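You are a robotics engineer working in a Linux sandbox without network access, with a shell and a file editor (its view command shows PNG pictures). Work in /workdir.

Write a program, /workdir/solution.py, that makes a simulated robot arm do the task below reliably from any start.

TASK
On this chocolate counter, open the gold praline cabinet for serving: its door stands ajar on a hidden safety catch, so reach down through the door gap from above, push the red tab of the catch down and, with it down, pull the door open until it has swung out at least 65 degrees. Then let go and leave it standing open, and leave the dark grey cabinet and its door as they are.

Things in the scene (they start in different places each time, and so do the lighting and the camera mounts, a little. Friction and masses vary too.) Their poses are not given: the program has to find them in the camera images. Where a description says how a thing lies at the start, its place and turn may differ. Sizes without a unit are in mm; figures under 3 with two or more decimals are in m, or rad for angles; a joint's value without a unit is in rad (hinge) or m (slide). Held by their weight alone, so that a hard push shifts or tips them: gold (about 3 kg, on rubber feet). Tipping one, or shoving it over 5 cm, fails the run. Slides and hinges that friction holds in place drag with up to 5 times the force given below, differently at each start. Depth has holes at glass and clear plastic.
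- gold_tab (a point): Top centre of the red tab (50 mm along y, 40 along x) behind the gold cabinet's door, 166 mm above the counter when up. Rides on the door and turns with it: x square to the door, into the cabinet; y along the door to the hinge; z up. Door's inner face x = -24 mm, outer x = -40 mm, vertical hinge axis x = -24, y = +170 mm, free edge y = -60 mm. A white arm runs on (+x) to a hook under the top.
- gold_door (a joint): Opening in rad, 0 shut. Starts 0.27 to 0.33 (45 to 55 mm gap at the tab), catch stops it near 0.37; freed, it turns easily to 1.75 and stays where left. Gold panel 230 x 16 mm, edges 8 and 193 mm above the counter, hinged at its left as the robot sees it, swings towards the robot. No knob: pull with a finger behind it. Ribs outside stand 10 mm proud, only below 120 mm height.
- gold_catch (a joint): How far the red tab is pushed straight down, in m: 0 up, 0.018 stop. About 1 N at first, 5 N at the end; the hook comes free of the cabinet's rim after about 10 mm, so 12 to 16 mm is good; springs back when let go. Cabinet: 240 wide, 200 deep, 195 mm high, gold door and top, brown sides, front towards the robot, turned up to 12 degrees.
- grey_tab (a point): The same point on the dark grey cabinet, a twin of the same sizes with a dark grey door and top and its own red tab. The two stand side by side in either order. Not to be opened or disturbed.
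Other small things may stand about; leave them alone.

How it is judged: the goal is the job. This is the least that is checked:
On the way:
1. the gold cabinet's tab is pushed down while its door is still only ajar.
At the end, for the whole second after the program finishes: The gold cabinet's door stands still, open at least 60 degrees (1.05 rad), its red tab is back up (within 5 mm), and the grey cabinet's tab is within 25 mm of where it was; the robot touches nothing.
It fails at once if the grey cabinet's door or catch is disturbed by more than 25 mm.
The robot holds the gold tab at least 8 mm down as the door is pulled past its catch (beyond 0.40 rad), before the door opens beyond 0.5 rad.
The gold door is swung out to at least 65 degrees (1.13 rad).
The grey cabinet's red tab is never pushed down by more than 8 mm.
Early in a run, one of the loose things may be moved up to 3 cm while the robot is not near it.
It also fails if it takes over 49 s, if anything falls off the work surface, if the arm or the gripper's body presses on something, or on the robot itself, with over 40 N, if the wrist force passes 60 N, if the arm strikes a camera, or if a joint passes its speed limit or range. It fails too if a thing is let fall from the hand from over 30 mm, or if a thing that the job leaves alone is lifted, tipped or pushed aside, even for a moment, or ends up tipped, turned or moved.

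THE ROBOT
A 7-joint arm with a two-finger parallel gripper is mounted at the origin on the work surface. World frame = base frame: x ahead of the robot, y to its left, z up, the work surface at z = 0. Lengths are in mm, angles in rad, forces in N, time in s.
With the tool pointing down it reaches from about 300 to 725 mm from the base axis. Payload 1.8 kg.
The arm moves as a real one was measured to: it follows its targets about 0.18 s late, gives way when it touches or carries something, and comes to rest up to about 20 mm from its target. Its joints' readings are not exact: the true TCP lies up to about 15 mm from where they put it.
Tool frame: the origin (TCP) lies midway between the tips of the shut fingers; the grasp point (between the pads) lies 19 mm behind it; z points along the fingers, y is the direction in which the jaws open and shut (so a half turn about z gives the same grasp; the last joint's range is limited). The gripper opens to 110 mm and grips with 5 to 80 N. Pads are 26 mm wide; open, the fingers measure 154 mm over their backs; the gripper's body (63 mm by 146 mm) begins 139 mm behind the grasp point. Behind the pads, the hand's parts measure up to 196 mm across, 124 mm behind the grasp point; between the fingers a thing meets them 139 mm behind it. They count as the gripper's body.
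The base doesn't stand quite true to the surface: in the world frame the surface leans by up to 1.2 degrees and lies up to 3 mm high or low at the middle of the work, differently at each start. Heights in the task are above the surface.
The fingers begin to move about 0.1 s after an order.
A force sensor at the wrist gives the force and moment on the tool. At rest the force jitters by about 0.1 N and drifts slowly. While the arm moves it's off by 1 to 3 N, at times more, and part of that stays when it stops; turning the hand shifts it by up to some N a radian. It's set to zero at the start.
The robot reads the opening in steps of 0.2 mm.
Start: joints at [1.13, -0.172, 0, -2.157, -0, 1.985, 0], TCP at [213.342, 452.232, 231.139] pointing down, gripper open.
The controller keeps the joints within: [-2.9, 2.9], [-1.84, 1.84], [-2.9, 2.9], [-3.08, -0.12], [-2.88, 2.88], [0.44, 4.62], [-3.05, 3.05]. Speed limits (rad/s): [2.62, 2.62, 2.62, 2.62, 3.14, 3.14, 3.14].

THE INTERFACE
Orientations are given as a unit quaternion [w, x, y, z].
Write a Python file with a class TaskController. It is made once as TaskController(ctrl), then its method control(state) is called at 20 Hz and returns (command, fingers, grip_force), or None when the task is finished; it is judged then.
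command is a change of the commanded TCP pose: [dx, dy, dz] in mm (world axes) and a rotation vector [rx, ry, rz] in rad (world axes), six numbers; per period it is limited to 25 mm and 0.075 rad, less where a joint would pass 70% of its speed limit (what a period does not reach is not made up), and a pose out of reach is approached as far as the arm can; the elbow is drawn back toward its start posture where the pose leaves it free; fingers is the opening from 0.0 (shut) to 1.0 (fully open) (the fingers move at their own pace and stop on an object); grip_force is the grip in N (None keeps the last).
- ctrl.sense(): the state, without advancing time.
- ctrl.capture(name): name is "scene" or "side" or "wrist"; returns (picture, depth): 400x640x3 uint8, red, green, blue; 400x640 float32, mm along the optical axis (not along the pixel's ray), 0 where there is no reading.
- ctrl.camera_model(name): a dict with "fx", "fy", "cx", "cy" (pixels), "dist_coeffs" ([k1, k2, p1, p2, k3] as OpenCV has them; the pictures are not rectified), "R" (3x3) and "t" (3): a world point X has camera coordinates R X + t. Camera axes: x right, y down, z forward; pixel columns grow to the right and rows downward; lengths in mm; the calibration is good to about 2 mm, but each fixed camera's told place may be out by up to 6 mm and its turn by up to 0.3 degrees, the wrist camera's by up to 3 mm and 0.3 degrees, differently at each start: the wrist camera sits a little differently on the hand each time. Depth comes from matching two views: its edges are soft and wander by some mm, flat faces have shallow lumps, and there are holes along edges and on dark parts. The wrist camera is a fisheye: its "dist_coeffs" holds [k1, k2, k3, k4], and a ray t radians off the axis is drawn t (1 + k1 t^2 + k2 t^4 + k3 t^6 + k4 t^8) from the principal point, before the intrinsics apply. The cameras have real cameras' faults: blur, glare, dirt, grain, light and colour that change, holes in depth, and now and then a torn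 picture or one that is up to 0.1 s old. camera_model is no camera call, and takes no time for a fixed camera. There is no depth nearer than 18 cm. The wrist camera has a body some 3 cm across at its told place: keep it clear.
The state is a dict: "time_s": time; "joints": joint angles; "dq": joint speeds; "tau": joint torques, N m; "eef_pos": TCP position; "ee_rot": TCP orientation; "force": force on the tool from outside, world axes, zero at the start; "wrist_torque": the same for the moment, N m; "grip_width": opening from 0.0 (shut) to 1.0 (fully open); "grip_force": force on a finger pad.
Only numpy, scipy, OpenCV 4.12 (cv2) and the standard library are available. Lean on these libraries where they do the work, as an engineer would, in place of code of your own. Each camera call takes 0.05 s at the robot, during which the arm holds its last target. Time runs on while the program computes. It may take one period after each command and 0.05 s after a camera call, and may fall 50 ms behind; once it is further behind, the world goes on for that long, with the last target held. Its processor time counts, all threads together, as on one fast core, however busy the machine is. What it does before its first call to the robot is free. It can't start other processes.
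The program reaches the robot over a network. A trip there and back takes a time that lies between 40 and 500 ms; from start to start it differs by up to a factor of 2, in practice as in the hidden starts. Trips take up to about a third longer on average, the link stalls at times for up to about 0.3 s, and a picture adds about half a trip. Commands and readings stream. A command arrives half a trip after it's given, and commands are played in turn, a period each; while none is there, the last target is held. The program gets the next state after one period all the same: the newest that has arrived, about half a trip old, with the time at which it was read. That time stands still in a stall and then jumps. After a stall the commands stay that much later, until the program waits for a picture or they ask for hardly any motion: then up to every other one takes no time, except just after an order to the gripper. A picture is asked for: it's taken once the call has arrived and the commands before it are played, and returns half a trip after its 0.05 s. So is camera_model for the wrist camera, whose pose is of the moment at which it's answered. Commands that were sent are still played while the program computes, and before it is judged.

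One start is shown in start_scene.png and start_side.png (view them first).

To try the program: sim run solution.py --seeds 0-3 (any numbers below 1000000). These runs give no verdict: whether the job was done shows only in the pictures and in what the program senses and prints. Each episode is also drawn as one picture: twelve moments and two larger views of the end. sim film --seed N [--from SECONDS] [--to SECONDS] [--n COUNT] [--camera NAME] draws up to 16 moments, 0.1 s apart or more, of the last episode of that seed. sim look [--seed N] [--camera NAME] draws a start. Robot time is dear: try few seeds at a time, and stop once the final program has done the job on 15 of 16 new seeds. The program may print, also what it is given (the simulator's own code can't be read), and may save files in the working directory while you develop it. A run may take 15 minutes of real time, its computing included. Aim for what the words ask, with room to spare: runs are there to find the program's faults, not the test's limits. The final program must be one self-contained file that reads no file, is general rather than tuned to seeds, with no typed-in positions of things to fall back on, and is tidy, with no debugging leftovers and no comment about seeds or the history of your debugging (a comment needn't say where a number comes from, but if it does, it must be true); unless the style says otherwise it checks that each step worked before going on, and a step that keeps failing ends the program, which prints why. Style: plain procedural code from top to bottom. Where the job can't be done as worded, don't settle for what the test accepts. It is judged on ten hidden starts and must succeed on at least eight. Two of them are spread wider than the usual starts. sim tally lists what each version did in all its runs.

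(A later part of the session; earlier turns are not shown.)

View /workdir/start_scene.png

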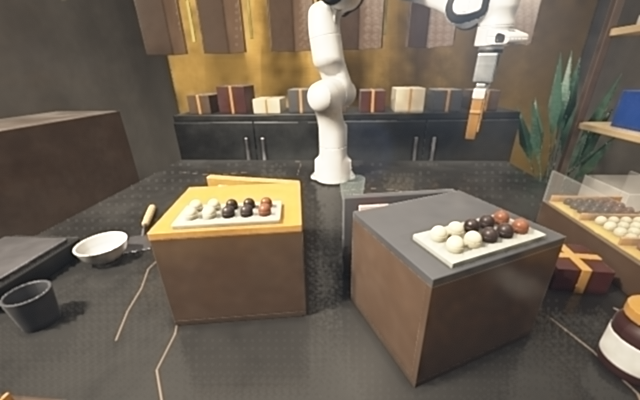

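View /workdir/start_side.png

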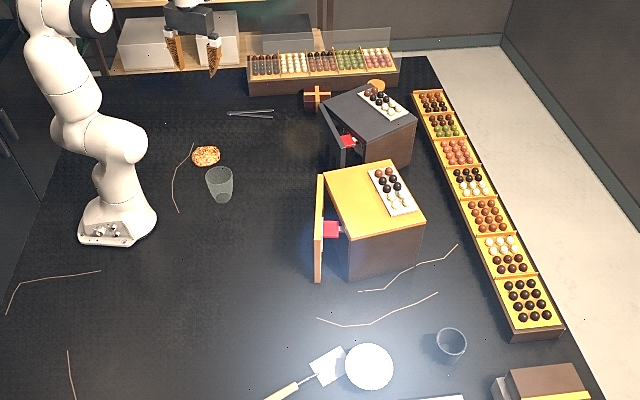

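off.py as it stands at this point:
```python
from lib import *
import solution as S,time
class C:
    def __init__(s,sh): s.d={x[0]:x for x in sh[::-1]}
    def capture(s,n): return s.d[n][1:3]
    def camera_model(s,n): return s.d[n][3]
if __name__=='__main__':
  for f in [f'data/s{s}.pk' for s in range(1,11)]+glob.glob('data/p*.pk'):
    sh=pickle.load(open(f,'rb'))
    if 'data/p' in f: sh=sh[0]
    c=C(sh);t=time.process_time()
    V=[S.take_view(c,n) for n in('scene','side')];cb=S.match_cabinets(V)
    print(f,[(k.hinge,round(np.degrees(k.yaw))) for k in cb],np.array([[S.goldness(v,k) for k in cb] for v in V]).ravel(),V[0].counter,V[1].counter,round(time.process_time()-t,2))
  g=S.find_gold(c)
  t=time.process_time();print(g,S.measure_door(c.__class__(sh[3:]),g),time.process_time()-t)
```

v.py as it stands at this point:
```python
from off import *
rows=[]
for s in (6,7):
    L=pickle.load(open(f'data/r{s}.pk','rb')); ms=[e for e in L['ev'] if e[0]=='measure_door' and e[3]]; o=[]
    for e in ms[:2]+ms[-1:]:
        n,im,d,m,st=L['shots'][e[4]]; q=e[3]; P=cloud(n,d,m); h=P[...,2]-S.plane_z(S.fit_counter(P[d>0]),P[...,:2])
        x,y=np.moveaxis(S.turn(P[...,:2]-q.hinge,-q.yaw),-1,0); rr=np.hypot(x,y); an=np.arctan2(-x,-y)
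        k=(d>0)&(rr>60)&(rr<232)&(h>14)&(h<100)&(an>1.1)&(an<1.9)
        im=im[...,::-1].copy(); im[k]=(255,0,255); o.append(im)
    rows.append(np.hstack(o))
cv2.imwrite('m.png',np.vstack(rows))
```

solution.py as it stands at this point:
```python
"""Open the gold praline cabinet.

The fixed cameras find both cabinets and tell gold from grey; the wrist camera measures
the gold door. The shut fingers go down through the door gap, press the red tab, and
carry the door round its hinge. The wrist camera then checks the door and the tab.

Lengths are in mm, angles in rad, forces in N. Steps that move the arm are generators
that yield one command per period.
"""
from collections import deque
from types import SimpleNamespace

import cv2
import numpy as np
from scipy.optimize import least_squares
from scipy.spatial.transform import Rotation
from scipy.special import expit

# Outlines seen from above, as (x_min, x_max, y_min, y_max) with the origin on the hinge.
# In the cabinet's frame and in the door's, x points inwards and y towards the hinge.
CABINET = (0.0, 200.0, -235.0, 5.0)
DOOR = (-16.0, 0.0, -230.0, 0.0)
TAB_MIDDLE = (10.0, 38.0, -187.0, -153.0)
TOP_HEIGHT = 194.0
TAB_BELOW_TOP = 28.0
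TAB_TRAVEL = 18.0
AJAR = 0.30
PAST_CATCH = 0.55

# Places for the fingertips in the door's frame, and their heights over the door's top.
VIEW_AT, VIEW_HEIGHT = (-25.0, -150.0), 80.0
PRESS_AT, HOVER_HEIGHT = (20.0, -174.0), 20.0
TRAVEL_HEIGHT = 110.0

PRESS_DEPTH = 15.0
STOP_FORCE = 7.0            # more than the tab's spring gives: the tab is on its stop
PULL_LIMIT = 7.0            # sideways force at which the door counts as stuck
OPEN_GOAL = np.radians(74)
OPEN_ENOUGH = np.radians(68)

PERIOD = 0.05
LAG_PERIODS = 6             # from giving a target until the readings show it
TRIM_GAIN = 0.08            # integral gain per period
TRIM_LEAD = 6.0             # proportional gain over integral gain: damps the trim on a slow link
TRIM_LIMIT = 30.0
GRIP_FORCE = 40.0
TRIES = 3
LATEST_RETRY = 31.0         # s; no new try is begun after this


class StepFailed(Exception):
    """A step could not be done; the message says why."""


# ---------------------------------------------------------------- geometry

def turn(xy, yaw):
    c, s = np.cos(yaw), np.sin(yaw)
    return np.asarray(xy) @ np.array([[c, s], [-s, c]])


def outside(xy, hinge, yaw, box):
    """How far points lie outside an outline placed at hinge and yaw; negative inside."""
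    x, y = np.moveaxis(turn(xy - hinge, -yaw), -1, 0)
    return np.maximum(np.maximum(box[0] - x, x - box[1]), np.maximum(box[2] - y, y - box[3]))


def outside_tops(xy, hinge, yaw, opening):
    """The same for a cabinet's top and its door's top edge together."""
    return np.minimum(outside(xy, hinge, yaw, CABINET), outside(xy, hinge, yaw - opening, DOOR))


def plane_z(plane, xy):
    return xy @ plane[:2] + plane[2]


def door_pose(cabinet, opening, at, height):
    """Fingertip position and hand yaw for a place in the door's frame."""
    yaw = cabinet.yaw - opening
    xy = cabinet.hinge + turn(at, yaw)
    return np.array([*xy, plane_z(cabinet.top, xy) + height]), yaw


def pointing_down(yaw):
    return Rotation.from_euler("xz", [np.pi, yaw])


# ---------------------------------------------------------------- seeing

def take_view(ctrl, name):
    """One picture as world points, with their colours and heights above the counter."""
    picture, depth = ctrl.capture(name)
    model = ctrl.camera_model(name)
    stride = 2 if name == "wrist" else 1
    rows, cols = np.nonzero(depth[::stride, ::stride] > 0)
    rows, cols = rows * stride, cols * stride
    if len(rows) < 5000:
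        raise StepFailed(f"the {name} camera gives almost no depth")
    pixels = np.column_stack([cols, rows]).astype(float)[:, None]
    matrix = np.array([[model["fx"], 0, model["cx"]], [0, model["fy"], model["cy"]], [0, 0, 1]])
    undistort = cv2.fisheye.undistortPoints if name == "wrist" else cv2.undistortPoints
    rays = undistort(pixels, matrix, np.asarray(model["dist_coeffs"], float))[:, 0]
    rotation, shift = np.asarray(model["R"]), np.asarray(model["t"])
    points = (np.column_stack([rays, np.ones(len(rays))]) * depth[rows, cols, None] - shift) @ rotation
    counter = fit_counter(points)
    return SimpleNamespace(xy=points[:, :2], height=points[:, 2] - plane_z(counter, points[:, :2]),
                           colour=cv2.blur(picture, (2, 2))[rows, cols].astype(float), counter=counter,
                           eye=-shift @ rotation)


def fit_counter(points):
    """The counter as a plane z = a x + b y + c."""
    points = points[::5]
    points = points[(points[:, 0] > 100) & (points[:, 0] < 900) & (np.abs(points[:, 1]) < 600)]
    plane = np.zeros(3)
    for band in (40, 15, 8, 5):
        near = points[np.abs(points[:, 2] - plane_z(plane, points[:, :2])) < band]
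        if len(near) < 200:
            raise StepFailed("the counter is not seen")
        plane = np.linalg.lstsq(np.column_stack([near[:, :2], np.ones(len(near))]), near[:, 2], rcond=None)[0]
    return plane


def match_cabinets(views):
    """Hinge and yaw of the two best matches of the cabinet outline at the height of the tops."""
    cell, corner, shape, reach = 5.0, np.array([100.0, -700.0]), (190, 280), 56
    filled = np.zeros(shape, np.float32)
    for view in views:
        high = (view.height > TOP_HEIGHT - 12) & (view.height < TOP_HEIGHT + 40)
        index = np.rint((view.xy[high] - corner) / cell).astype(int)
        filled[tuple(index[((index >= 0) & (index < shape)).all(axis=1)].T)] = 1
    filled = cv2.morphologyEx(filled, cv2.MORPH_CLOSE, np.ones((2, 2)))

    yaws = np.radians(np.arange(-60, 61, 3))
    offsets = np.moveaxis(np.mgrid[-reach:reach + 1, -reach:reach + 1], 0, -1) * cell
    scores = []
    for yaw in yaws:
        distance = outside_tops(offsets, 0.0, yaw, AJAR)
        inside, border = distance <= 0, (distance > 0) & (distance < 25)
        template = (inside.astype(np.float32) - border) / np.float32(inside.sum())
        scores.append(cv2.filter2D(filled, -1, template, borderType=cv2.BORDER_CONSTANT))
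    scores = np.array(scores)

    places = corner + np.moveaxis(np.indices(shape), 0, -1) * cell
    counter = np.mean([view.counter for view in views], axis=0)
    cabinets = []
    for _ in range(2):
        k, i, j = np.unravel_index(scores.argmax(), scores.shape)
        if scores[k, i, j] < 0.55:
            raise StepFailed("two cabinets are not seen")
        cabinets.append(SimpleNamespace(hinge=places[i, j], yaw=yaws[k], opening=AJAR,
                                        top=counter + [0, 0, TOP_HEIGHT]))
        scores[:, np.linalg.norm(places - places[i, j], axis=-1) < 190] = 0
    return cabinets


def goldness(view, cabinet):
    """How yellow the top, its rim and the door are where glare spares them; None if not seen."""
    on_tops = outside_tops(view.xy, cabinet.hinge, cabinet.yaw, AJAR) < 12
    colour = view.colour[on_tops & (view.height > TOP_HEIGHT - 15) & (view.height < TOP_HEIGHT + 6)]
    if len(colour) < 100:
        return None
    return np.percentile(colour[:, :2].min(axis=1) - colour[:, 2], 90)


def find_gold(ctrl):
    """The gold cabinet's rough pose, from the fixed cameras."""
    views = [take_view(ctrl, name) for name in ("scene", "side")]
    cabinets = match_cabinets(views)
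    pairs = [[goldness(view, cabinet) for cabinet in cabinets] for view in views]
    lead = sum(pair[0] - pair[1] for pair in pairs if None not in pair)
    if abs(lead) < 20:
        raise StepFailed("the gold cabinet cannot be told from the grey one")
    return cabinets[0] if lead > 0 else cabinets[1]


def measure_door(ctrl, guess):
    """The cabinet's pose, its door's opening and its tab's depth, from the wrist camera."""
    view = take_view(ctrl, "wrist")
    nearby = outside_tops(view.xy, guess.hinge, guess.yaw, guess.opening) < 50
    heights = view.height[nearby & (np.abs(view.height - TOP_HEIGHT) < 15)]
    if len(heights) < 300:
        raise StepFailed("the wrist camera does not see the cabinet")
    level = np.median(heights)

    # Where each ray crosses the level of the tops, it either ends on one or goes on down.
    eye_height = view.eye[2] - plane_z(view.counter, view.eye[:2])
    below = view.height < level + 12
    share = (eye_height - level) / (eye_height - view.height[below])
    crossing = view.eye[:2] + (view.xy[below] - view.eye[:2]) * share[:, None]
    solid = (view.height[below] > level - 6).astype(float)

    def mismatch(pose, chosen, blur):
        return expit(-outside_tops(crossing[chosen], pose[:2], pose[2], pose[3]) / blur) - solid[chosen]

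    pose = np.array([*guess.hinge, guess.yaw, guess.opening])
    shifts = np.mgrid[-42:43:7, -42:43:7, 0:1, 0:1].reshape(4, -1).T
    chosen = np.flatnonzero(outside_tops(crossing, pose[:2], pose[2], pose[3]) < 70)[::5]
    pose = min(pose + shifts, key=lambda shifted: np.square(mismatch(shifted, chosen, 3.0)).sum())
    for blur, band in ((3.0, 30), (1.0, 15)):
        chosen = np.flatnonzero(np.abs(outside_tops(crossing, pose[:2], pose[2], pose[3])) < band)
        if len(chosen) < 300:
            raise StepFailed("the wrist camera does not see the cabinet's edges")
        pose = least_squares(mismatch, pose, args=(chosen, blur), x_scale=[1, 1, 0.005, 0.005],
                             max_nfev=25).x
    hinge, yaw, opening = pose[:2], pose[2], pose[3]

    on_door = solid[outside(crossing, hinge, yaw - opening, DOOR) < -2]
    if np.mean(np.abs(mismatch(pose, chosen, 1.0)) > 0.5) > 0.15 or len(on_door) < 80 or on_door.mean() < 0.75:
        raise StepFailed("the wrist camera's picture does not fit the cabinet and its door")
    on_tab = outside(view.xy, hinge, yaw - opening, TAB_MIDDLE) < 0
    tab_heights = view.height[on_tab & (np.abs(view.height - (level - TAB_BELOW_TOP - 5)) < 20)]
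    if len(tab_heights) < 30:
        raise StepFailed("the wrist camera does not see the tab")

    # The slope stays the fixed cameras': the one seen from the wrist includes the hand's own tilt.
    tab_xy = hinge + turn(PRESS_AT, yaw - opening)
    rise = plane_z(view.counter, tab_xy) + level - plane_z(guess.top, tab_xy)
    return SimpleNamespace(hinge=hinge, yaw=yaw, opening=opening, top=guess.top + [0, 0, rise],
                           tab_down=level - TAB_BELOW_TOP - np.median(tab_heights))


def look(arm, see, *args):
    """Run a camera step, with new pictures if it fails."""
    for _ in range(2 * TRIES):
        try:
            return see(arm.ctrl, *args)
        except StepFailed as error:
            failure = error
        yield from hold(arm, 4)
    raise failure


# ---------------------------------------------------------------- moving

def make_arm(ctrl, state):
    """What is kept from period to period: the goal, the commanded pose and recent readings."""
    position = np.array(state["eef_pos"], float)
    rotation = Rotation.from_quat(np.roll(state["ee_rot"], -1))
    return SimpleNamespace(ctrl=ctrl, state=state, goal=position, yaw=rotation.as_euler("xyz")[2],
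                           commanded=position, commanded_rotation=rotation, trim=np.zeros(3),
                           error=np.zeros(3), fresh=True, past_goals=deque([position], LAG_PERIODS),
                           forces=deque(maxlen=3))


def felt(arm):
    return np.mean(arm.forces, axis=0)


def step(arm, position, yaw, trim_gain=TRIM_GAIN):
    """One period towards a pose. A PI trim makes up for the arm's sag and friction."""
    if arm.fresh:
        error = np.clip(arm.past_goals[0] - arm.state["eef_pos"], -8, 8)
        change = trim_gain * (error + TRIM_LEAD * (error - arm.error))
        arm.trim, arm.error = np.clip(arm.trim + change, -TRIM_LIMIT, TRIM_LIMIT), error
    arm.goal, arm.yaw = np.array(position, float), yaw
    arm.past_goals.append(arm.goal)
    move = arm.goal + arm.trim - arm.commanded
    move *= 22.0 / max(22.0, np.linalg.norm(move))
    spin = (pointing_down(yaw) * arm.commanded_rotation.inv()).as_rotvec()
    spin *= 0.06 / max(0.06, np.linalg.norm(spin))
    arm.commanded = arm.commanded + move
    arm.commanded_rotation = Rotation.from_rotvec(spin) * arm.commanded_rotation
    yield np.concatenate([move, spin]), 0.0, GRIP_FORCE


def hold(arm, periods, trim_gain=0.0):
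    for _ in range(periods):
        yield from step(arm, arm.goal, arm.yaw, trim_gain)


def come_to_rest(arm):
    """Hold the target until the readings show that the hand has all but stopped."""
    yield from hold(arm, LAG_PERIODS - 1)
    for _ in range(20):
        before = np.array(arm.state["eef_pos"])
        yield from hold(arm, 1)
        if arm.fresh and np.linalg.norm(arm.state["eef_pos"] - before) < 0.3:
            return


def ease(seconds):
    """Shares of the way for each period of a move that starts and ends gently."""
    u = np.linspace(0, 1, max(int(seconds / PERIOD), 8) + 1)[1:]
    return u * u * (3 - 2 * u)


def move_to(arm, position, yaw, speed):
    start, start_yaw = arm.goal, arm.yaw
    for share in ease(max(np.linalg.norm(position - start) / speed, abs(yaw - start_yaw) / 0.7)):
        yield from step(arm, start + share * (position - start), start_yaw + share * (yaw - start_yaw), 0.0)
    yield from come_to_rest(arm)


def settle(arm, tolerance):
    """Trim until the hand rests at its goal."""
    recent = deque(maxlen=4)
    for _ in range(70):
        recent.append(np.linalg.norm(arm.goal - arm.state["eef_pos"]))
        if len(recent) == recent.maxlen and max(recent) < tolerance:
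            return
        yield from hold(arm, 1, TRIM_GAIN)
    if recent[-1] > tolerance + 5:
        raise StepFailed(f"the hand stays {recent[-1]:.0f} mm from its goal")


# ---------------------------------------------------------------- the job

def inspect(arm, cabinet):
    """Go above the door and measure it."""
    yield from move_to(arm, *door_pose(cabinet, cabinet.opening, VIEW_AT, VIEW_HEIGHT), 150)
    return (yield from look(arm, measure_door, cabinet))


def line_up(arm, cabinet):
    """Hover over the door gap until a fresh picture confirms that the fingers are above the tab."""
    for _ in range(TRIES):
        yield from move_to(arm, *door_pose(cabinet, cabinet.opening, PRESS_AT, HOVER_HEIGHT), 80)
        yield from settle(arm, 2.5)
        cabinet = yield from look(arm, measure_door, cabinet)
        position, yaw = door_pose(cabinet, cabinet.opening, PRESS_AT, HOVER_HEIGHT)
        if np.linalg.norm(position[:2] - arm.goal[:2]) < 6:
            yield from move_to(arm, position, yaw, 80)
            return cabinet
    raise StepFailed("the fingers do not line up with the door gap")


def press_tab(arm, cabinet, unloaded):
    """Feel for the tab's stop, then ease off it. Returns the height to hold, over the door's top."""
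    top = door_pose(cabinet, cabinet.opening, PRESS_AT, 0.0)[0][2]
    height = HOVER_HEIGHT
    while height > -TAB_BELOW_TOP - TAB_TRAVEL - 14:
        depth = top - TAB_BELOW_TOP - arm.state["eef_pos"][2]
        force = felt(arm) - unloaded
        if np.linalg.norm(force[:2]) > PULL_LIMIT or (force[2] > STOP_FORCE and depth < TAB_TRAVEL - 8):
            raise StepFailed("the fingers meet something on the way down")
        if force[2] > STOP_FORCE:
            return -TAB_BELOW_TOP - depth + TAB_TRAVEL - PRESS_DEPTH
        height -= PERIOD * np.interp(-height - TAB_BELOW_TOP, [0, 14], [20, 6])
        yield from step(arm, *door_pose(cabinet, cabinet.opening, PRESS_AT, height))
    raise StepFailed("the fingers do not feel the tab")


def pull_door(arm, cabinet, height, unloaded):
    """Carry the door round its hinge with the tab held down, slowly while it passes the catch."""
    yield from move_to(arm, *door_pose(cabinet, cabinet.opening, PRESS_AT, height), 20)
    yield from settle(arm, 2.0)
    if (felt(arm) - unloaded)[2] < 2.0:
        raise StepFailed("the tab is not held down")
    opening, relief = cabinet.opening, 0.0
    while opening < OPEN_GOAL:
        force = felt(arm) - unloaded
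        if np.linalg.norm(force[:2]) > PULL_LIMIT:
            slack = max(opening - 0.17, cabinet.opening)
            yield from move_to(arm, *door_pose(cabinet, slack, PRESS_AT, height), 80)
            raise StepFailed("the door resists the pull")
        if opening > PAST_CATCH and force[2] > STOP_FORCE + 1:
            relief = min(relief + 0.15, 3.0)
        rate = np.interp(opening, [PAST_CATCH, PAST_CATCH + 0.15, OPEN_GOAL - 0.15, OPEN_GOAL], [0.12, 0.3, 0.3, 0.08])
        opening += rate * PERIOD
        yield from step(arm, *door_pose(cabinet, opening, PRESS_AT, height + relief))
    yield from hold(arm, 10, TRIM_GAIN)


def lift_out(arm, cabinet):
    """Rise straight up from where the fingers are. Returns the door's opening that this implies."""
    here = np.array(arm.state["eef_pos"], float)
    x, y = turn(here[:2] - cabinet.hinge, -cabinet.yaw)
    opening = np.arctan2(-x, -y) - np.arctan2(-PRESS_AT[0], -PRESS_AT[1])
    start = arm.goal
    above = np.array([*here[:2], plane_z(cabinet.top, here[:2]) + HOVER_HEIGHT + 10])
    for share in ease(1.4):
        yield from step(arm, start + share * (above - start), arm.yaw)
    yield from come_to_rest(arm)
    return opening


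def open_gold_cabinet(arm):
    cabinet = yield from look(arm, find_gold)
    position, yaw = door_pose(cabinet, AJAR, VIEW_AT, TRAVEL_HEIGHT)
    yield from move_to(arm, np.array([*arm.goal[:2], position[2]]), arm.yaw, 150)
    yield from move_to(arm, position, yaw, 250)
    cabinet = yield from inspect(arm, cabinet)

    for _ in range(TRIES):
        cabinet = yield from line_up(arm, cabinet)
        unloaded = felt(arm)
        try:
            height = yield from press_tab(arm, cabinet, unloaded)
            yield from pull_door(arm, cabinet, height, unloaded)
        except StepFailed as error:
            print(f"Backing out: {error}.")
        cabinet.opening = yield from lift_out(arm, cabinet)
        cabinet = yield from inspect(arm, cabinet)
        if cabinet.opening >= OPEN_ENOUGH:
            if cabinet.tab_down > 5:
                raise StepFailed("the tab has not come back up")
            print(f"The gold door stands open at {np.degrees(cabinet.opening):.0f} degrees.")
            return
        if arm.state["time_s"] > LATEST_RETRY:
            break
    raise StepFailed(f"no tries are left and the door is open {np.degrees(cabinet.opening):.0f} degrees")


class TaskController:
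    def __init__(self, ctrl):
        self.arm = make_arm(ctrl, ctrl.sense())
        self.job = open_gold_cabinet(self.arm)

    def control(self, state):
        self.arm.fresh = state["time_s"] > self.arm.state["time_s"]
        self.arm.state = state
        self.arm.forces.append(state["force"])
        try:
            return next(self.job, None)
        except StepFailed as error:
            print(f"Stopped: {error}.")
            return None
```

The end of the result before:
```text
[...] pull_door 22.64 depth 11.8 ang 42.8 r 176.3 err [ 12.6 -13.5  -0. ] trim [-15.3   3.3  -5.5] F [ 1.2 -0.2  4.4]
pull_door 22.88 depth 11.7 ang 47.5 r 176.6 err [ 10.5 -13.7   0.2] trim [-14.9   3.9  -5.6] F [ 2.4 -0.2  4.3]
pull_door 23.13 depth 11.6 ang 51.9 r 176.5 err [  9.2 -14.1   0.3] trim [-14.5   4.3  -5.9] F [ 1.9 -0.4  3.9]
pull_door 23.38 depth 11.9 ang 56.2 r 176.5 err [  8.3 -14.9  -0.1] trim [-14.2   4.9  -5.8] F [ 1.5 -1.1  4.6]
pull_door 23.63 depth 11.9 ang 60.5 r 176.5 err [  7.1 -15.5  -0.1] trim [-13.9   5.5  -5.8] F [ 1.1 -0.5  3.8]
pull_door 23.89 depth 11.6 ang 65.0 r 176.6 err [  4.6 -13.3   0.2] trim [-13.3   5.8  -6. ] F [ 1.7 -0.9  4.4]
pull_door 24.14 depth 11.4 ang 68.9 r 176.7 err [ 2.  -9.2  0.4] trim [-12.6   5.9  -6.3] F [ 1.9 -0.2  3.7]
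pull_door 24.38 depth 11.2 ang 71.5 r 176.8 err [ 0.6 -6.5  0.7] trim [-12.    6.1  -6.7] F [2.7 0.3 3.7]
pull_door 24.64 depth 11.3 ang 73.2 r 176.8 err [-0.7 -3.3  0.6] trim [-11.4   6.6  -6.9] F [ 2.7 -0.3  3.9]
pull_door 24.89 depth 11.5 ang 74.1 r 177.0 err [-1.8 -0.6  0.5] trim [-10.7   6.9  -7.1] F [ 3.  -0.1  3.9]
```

```bash
cd /workdir; md5sum solution.py; for r in 201-204 205-208; do sim run solution.py --seeds $r | grep -v -e printed: ; done
```

```text
57f1a8e841a1a455fa79d2cb4a762a2c  solution.py
seed 201: ran (27.63 s, 0.91 s of it while the program computed)
  peaks (forces smoothed over 0.04 s; joint_speed as a share of its limit): {'wrist_N': 8.44, 'joint_speed': 0.21}
    The gold door stands open at 75 degrees.
seed 202: ran (27.47 s, 1.08 s of it while the program computed)
  peaks (forces smoothed over 0.04 s; joint_speed as a share of its limit): {'wrist_N': 9.27, 'joint_speed': 0.22}
    The gold door stands open at 75 degrees.
seed 203: ran (28.43 s, 0.95 s of it while the program computed)
  peaks (forces smoothed over 0.04 s; joint_speed as a share of its limit): {'wrist_N': 9.07, 'joint_speed': 0.23}
    The gold door stands open at 75 degrees.
seed 204: ran (27.85 s, 0.73 s of it while the program computed)
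  peaks (forces smoothed over 0.04 s; joint_speed as a share of its limit): {'wrist_N': 9.62, 'joint_speed': 0.24}
    The gold door stands open at 74 degrees.
seed 201 drawn, picture: /workdir/pics/film_36_201.png
seed 202 drawn, picture: /workdir/pics/film_36_202.png
seed 203 drawn, picture: /workdir/pics/film_36_203.png
seed 204 drawn, picture: /workdir/pics/film_36_204.png
4 run
seed 205: ran (29.37 s, 0.91 s of it while the program computed)
  peaks (forces smoothed over 0.04 s; joint_speed as a share of its limit): {'wrist_N': 10.13, 'joint_speed': 0.29}
    The gold door stands open at 76 degrees.
seed 206: ran (28.15 s, 1.14 s of it while the program computed)
  peaks (forces smoothed over 0.04 s; joint_speed as a share of its limit): {'wrist_N': 8.54, 'joint_speed': 0.24}
    The gold door stands open at 75 degrees.
seed 207: ran (27.52 s, 1.07 s of it while the program computed)
  peaks (forces smoothed over 0.04 s; joint_speed as a share of its limit): {'wrist_N': 8.42, 'joint_speed': 0.19}
    The gold door stands open at 77 degrees.
seed 208: ran (28.72 s, 1.12 s of it while the program computed)
  peaks (forces smoothed over 0.04 s; joint_speed as a share of its limit): {'wrist_N': 9.89, 'joint_speed': 0.3}
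    The gold door stands open at 75 degrees.
seed 205 drawn, picture: /workdir/pics/film_40_205.png
seed 206 drawn, picture: /workdir/pics/film_40_206.png
seed 207 drawn, picture: /workdir/pics/film_40_207.png
seed 208 drawn, picture: /workdir/pics/film_40_208.png
4 run
```

```bash
cd /workdir; for r in 209-212 213-216; do sim run solution.py --seeds $r | grep -v -e printed: -e drawn; done
python3 - <<'E'
import cv2,glob,numpy as np
I=[]
for s in range(201,217):
    im=cv2.imread(glob.glob(f'pics/film_*_{s}.png')[0]); a=im[675:,600:]; b=im[675:,:600]
    t=np.hstack([cv2.resize(im[:225,:300],(300,225)),im[450:675,900:]]); t=np.vstack([t,np.hstack([cv2.resize(b,(300,225),interpolation=cv2.INTER_AREA),cv2.resize(a[40:380,130:],(300,225),interpolation=cv2.INTER_AREA)])])
    cv2.putText(t,str(s),(250,240),0,.8,(0,255,0),2); I.append(t)
for j,n in((0,'m.png'),(8,'m2.png')): 
    J=I[j:j+8]+[I[0]*0]; cv2.imwrite(n,np.vstack([np.hstack(J[i:i+3]) for i in(0,3,6)]))
E
sim tally solution.py
```

View /workdir/m.png

View /workdir/m2.png

```text
seed 209: ran (30.18 s, 1.07 s of it while the program computed)
  peaks (forces smoothed over 0.04 s; joint_speed as a share of its limit): {'wrist_N': 9.56, 'joint_speed': 0.26}
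    The gold door stands open at 75 degrees.
seed 210: ran (28.02 s, 1.08 s of it while the program computed)
  peaks (forces smoothed over 0.04 s; joint_speed as a share of its limit): {'wrist_N': 7.41, 'joint_speed': 0.23}
    The gold door stands open at 74 degrees.
seed 211: ran (28.88 s, 0.71 s of it while the program computed)
  peaks (forces smoothed over 0.04 s; joint_speed as a share of its limit): {'wrist_N': 9.23, 'joint_speed': 0.25}
    The gold door stands open at 76 degrees.
seed 212: ran (28.92 s, 1.12 s of it while the program computed)
  peaks (forces smoothed over 0.04 s; joint_speed as a share of its limit): {'wrist_N': 9.26, 'joint_speed': 0.24}
    The gold door stands open at 75 degrees.
4 run
seed 213: ran (27.96 s, 0.79 s of it while the program computed)
  peaks (forces smoothed over 0.04 s; joint_speed as a share of its limit): {'wrist_N': 8.52, 'joint_speed': 0.22}
    The gold door stands open at 74 degrees.
seed 214: ran (28.87 s, 1.02 s of it while the program computed)
  peaks (forces smoothed over 0.04 s; joint_speed as a share of its limit): {'wrist_N': 9.86, 'joint_speed': 0.23}
    The gold door stands open at 76 degrees.
seed 215: ran (27.74 s, 0.95 s of it while the program computed)
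  peaks (forces smoothed over 0.04 s; joint_speed as a share of its limit): {'wrist_N': 9.87, 'joint_speed': 0.19}
    The gold door stands open at 76 degrees.
seed 216: ran (27.69 s, 1.01 s of it while the program computed)
  peaks (forces smoothed over 0.04 s; joint_speed as a share of its limit): {'wrist_N': 8.8, 'joint_speed': 0.18}
    The gold door stands open at 76 degrees.
4 run
version 1, probe.py: 1 runs, on seeds 0; peak wrist force 2 N, highest fall 0 mm, largest shift of a thing to be left alone 0 mm
version 2, grab.py: 10 runs, on seeds 1-10; peak wrist force 0 N, highest fall 0 mm, largest shift of a thing to be left alone 0 mm
version 3, dbg.py: 1 runs, on seeds 0; peak wrist force 8 N, highest fall 0 mm, largest shift of a thing to be left alone 0 mm
version 4, dbg.py: 4 runs, on seeds 2,4-5,8; peak wrist force 10 N, highest fall 0 mm, largest shift of a thing to be left alone 0 mm
version 5, fault.py: 1 runs, on seeds 7; peak wrist force 9 N, highest fall 0 mm, largest shift of a thing to be left alone 0 mm
version 6, fault.py: 1 runs, on seeds 7; peak wrist force 9 N, highest fall 0 mm, largest shift of a thing to be left alone 0 mm
version 7, dbg.py: 3 runs, on seeds 6,10,102; peak wrist force 11 N, highest fall 0 mm, largest shift of a thing to be left alone 0 mm
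version 8, solution.py: 8 runs, on seeds 101-108; peak wrist force 10 N, highest fall 0 mm, largest shift of a thing to be left alone 0 mm
version 9, dbg.py: 3 runs, on seeds 0,102-103; peak wrist force 9 N, highest fall 0 mm, largest shift of a thing to be left alone 0 mm
version 10, solution.py as it stands: 16 runs, on seeds 201-216; peak wrist force 10 N, highest fall 0 mm, largest shift of a thing to be left alone 0 mm
```

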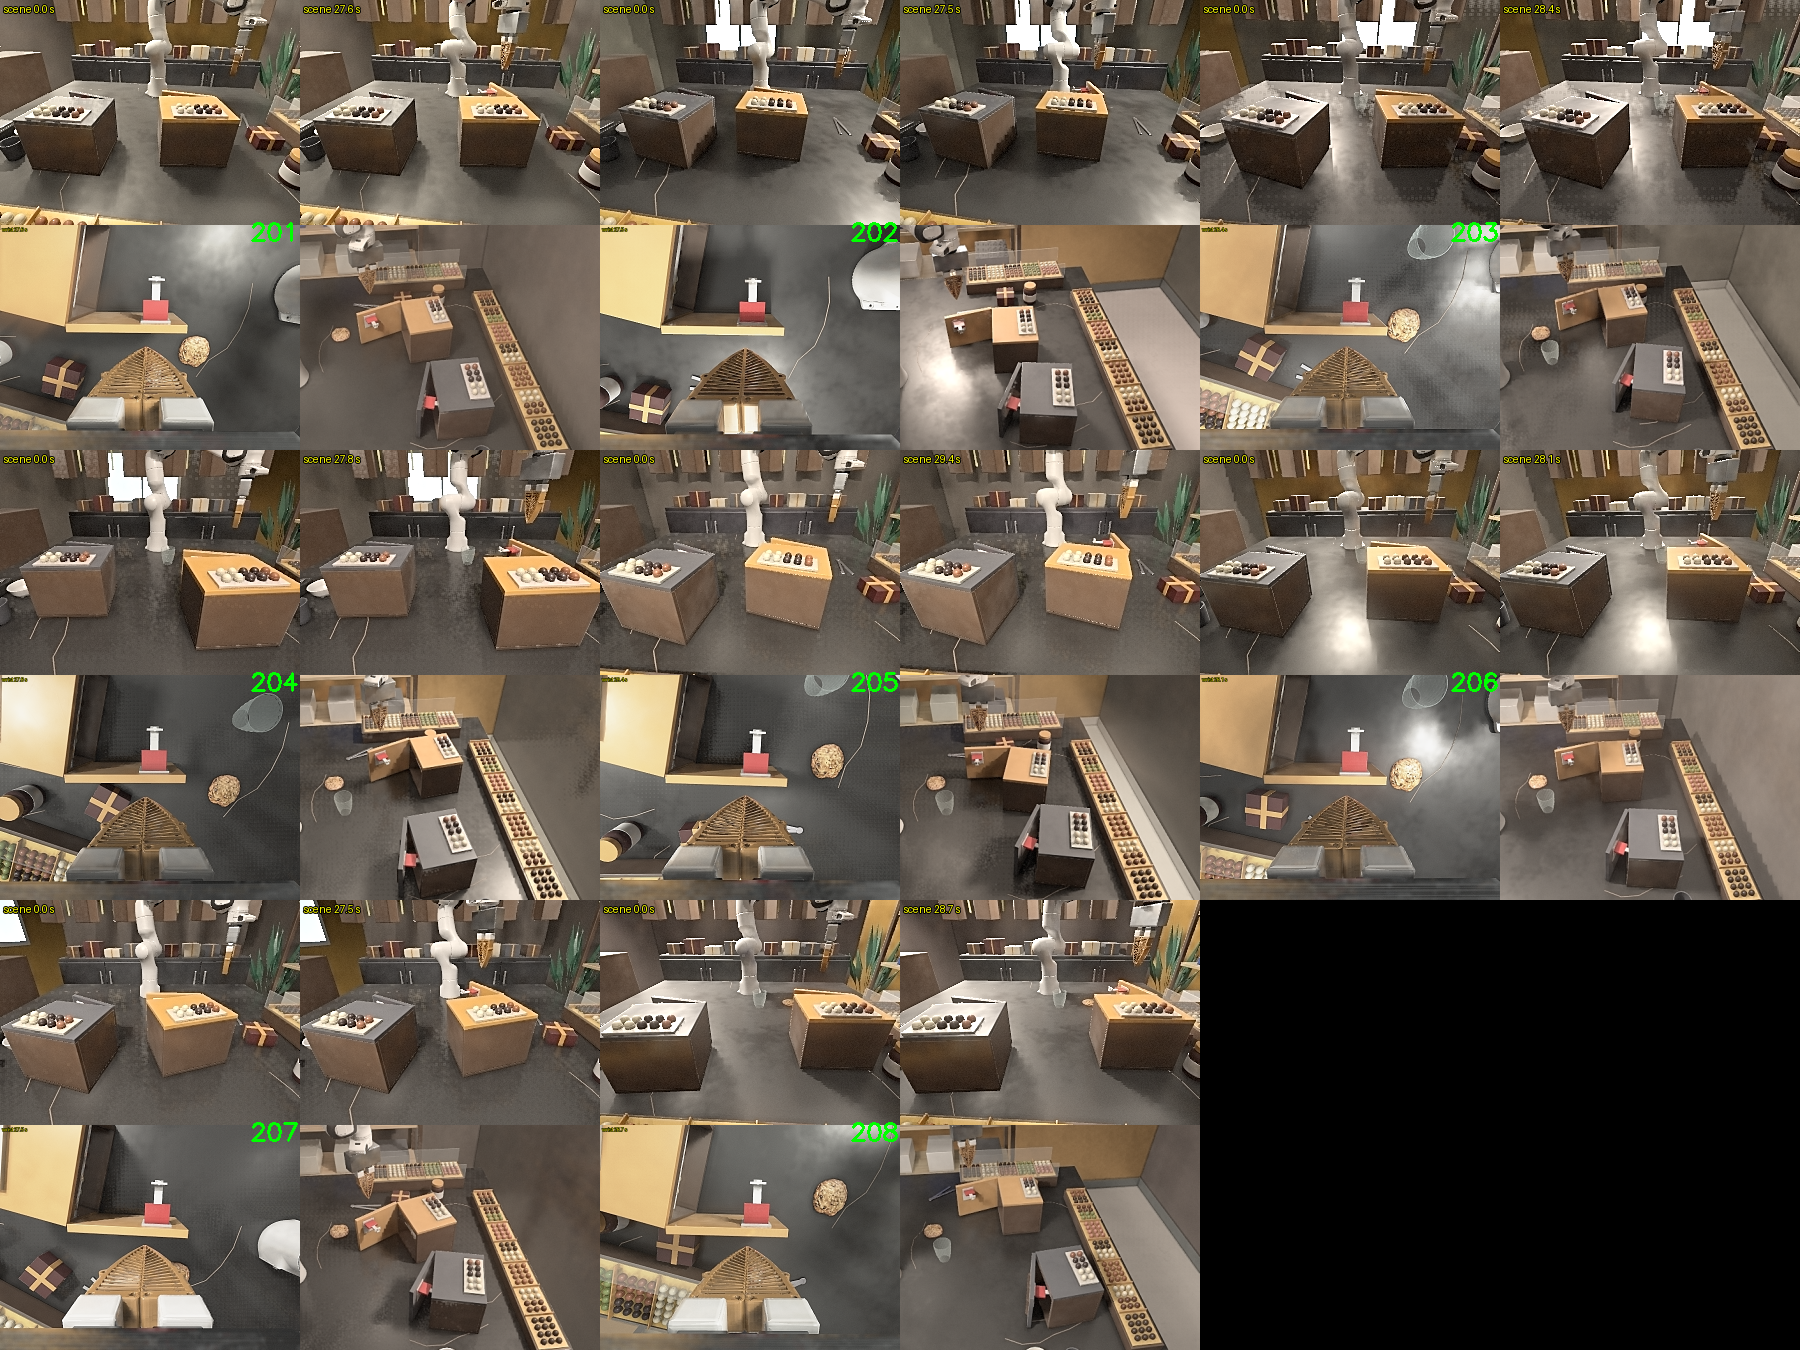

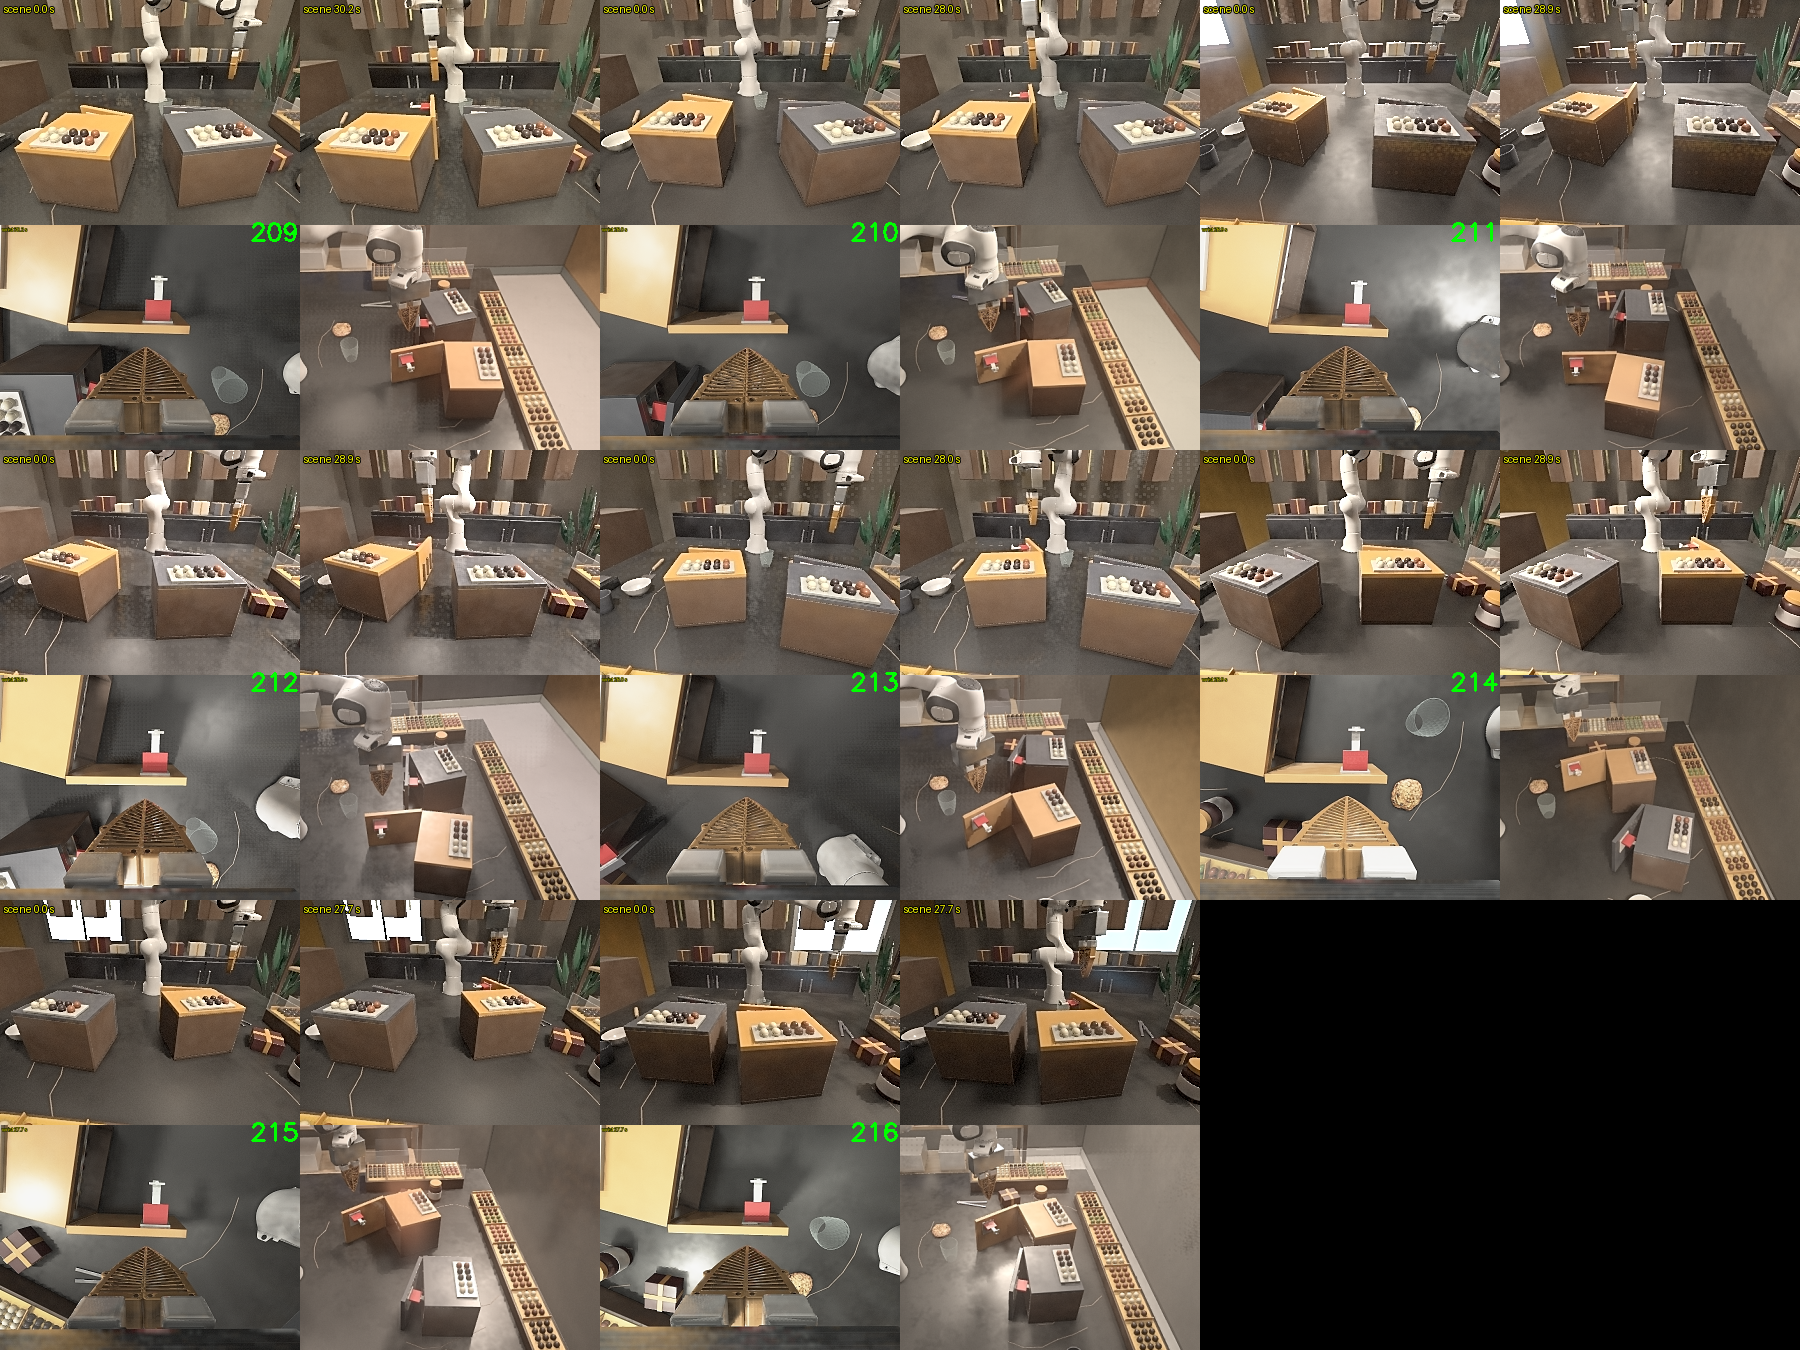

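```bash
cd /workdir; cat > v.py <<'E'
from off import *
import copy
for s in (0,2,4,5,6,7,8,10,102,103):
    L=pickle.load(open(f'data/r{s}.pk','rb')); e=[e for e in L['ev'] if e[0]=='measure_door'][0]; o=[]
    for a in np.arange(8)*np.pi/4:
        g=copy.deepcopy(e[2][0]); g.hinge=g.hinge+30*np.array([np.cos(a),np.sin(a)])
        try: o.append(round(float(np.linalg.norm(S.measure_door(C([L['shots'][e[4]]]),g).hinge-e[3].hinge)),1))
        except S.StepFailed as x: o.append('F')
    print(s,o)
E
python3 v.py; md5sum solution.py; sed -n '15,50p;225,420p' solution.py
```

```text
0 [0.0, 0.0, 0.0, 0.0, 0.0, 0.0, 0.0, 0.0]
2 [0.0, 0.0, 0.0, 0.0, 0.0, 0.0, 0.0, 0.0]
4 [0.0, 0.0, 0.0, 0.0, 0.0, 0.0, 0.0, 0.0]
5 [0.0, 0.0, 0.0, 0.0, 0.0, 0.0, 0.0, 0.0]
6 [0.0, 0.0, 0.0, 0.0, 0.0, 0.0, 0.0, 0.0]
7 [0.0, 0.0, 0.0, 0.0, 0.0, 0.0, 0.0, 0.0]
8 [0.0, 0.0, 0.0, 0.0, 0.0, 0.0, 0.0, 0.0]
10 [0.0, 0.0, 0.0, 0.0, 0.0, 0.0, 0.0, 0.0]
102 [0.0, 0.0, 0.0, 0.0, 0.0, 0.0, 0.0, 0.0]
103 [0.0, 0.0, 0.0, 0.0, 0.0, 0.0, 0.0, 0.0]
57f1a8e841a1a455fa79d2cb4a762a2c  solution.py
from scipy.optimize import least_squares
from scipy.spatial.transform import Rotation
from scipy.special import expit

# Outlines seen from above, as (x_min, x_max, y_min, y_max) with the origin on the hinge.
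# In the cabinet's frame and in the door's, x points inwards and y towards the hinge.
CABINET = (0.0, 200.0, -235.0, 5.0)
DOOR = (-16.0, 0.0, -230.0, 0.0)
TAB_MIDDLE = (10.0, 38.0, -187.0, -153.0)
TOP_HEIGHT = 194.0
TAB_BELOW_TOP = 28.0
TAB_TRAVEL = 18.0
AJAR = 0.30
PAST_CATCH = 0.55

# Places for the fingertips in the door's frame, and their heights over the door's top.
VIEW_AT, VIEW_HEIGHT = (-25.0, -150.0), 80.0
PRESS_AT, HOVER_HEIGHT = (20.0, -174.0), 20.0
TRAVEL_HEIGHT = 110.0

PRESS_DEPTH = 15.0
STOP_FORCE = 7.0            # more than the tab's spring gives: the tab is on its stop
PULL_LIMIT = 7.0            # sideways force at which the door counts as stuck
OPEN_GOAL = np.radians(74)
OPEN_ENOUGH = np.radians(68)

PERIOD = 0.05
LAG_PERIODS = 6             # from giving a target until the readings show it
TRIM_GAIN = 0.08            # integral gain per period
TRIM_LEAD = 6.0             # proportional gain over integral gain: damps the trim on a slow link
TRIM_LIMIT = 30.0
GRIP_FORCE = 40.0
TRIES = 3
LATEST_RETRY = 31.0         # s; no new try is begun after this


    for _ in range(2 * TRIES):
        try:
            return see(arm.ctrl, *args)
        except StepFailed as error:
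            failure = error
        yield from hold(arm, 4)
    raise failure


# ---------------------------------------------------------------- moving

def make_arm(ctrl, state):
    """What is kept from period to period: the goal, the commanded pose and recent readings."""
    position = np.array(state["eef_pos"], float)
    rotation = Rotation.from_quat(np.roll(state["ee_rot"], -1))
    return SimpleNamespace(ctrl=ctrl, state=state, goal=position, yaw=rotation.as_euler("xyz")[2],
                           commanded=position, commanded_rotation=rotation, trim=np.zeros(3),
                           error=np.zeros(3), fresh=True, past_goals=deque([position], LAG_PERIODS),
                           forces=deque(maxlen=3))


def felt(arm):
    return np.mean(arm.forces, axis=0)


def step(arm, position, yaw, trim_gain=TRIM_GAIN):
    """One period towards a pose. A PI trim makes up for the arm's sag and friction."""
    if arm.fresh:
        error = np.clip(arm.past_goals[0] - arm.state["eef_pos"], -8, 8)
        change = trim_gain * (error + TRIM_LEAD * (error - arm.error))
        arm.trim, arm.error = np.clip(arm.trim + change, -TRIM_LIMIT, TRIM_LIMIT), error
    arm.goal, arm.yaw = np.array(position, float), yaw
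    arm.past_goals.append(arm.goal)
    move = arm.goal + arm.trim - arm.commanded
    move *= 22.0 / max(22.0, np.linalg.norm(move))
    spin = (pointing_down(yaw) * arm.commanded_rotation.inv()).as_rotvec()
    spin *= 0.06 / max(0.06, np.linalg.norm(spin))
    arm.commanded = arm.commanded + move
    arm.commanded_rotation = Rotation.from_rotvec(spin) * arm.commanded_rotation
    yield np.concatenate([move, spin]), 0.0, GRIP_FORCE


def hold(arm, periods, trim_gain=0.0):
    for _ in range(periods):
        yield from step(arm, arm.goal, arm.yaw, trim_gain)


def come_to_rest(arm):
    """Hold the target until the readings show that the hand has all but stopped."""
    yield from hold(arm, LAG_PERIODS - 1)
    for _ in range(20):
        before = np.array(arm.state["eef_pos"])
        yield from hold(arm, 1)
        if arm.fresh and np.linalg.norm(arm.state["eef_pos"] - before) < 0.3:
            return


def ease(seconds):
    """Shares of the way for each period of a move that starts and ends gently."""
    u = np.linspace(0, 1, max(int(seconds / PERIOD), 8) + 1)[1:]
    return u * u * (3 - 2 * u)


def move_to(arm, position, yaw, speed):
    start, start_yaw = arm.goal, arm.yaw
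    for share in ease(max(np.linalg.norm(position - start) / speed, abs(yaw - start_yaw) / 0.7)):
        yield from step(arm, start + share * (position - start), start_yaw + share * (yaw - start_yaw), 0.0)
    yield from come_to_rest(arm)


def settle(arm, tolerance):
    """Trim until the hand rests at its goal."""
    recent = deque(maxlen=4)
    for _ in range(70):
        recent.append(np.linalg.norm(arm.goal - arm.state["eef_pos"]))
        if len(recent) == recent.maxlen and max(recent) < tolerance:
            return
        yield from hold(arm, 1, TRIM_GAIN)
    if recent[-1] > tolerance + 5:
        raise StepFailed(f"the hand stays {recent[-1]:.0f} mm from its goal")


# ---------------------------------------------------------------- the job

def inspect(arm, cabinet):
    """Go above the door and measure it."""
    yield from move_to(arm, *door_pose(cabinet, cabinet.opening, VIEW_AT, VIEW_HEIGHT), 150)
    return (yield from look(arm, measure_door, cabinet))


def line_up(arm, cabinet):
    """Hover over the door gap until a fresh picture confirms that the fingers are above the tab."""
    for _ in range(TRIES):
        yield from move_to(arm, *door_pose(cabinet, cabinet.opening, PRESS_AT, HOVER_HEIGHT), 80)
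        yield from settle(arm, 2.5)
        cabinet = yield from look(arm, measure_door, cabinet)
        position, yaw = door_pose(cabinet, cabinet.opening, PRESS_AT, HOVER_HEIGHT)
        if np.linalg.norm(position[:2] - arm.goal[:2]) < 6:
            yield from move_to(arm, position, yaw, 80)
            return cabinet
    raise StepFailed("the fingers do not line up with the door gap")


def press_tab(arm, cabinet, unloaded):
    """Feel for the tab's stop, then ease off it. Returns the height to hold, over the door's top."""
    top = door_pose(cabinet, cabinet.opening, PRESS_AT, 0.0)[0][2]
    height = HOVER_HEIGHT
    while height > -TAB_BELOW_TOP - TAB_TRAVEL - 14:
        depth = top - TAB_BELOW_TOP - arm.state["eef_pos"][2]
        force = felt(arm) - unloaded
        if np.linalg.norm(force[:2]) > PULL_LIMIT or (force[2] > STOP_FORCE and depth < TAB_TRAVEL - 8):
            raise StepFailed("the fingers meet something on the way down")
        if force[2] > STOP_FORCE:
            return -TAB_BELOW_TOP - depth + TAB_TRAVEL - PRESS_DEPTH
        height -= PERIOD * np.interp(-height - TAB_BELOW_TOP, [0, 14], [20, 6])
        yield from step(arm, *door_pose(cabinet, cabinet.opening, PRESS_AT, height))
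    raise StepFailed("the fingers do not feel the tab")


def pull_door(arm, cabinet, height, unloaded):
    """Carry the door round its hinge with the tab held down, slowly while it passes the catch."""
    yield from move_to(arm, *door_pose(cabinet, cabinet.opening, PRESS_AT, height), 20)
    yield from settle(arm, 2.0)
    if (felt(arm) - unloaded)[2] < 2.0:
        raise StepFailed("the tab is not held down")
    opening, relief = cabinet.opening, 0.0
    while opening < OPEN_GOAL:
        force = felt(arm) - unloaded
        if np.linalg.norm(force[:2]) > PULL_LIMIT:
            slack = max(opening - 0.17, cabinet.opening)
            yield from move_to(arm, *door_pose(cabinet, slack, PRESS_AT, height), 80)
            raise StepFailed("the door resists the pull")
        if opening > PAST_CATCH and force[2] > STOP_FORCE + 1:
            relief = min(relief + 0.15, 3.0)
        rate = np.interp(opening, [PAST_CATCH, PAST_CATCH + 0.15, OPEN_GOAL - 0.15, OPEN_GOAL], [0.12, 0.3, 0.3, 0.08])
        opening += rate * PERIOD
        yield from step(arm, *door_pose(cabinet, opening, PRESS_AT, height + relief))
    yield from hold(arm, 10, TRIM_GAIN)


def lift_out(arm, cabinet):
    """Rise straight up from where the fingers are. Returns the door's opening that this implies."""
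    here = np.array(arm.state["eef_pos"], float)
    x, y = turn(here[:2] - cabinet.hinge, -cabinet.yaw)
    opening = np.arctan2(-x, -y) - np.arctan2(-PRESS_AT[0], -PRESS_AT[1])
    start = arm.goal
    above = np.array([*here[:2], plane_z(cabinet.top, here[:2]) + HOVER_HEIGHT + 10])
    for share in ease(1.4):
        yield from step(arm, start + share * (above - start), arm.yaw)
    yield from come_to_rest(arm)
    return opening


def open_gold_cabinet(arm):
    cabinet = yield from look(arm, find_gold)
    position, yaw = door_pose(cabinet, AJAR, VIEW_AT, TRAVEL_HEIGHT)
    yield from move_to(arm, np.array([*arm.goal[:2], position[2]]), arm.yaw, 150)
    yield from move_to(arm, position, yaw, 250)
    cabinet = yield from inspect(arm, cabinet)

    for _ in range(TRIES):
        cabinet = yield from line_up(arm, cabinet)
        unloaded = felt(arm)
        try:
            height = yield from press_tab(arm, cabinet, unloaded)
            yield from pull_door(arm, cabinet, height, unloaded)
        except StepFailed as error:
            print(f"Backing out: {error}.")
        cabinet.opening = yield from lift_out(arm, cabinet)
        cabinet = yield from inspect(arm, cabinet)
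        if cabinet.opening >= OPEN_ENOUGH:
            if cabinet.tab_down > 5:
                raise StepFailed("the tab has not come back up")
            print(f"The gold door stands open at {np.degrees(cabinet.opening):.0f} degrees.")
            return
        if arm.state["time_s"] > LATEST_RETRY:
            break
    raise StepFailed(f"no tries are left and the door is open {np.degrees(cabinet.opening):.0f} degrees")


class TaskController:
    def __init__(self, ctrl):
        self.arm = make_arm(ctrl, ctrl.sense())
        self.job = open_gold_cabinet(self.arm)

    def control(self, state):
        self.arm.fresh = state["time_s"] > self.arm.state["time_s"]
        self.arm.state = state
        self.arm.forces.append(state["force"])
        try:
            return next(self.job, None)
        except StepFailed as error:
            print(f"Stopped: {error}.")
            return None
```

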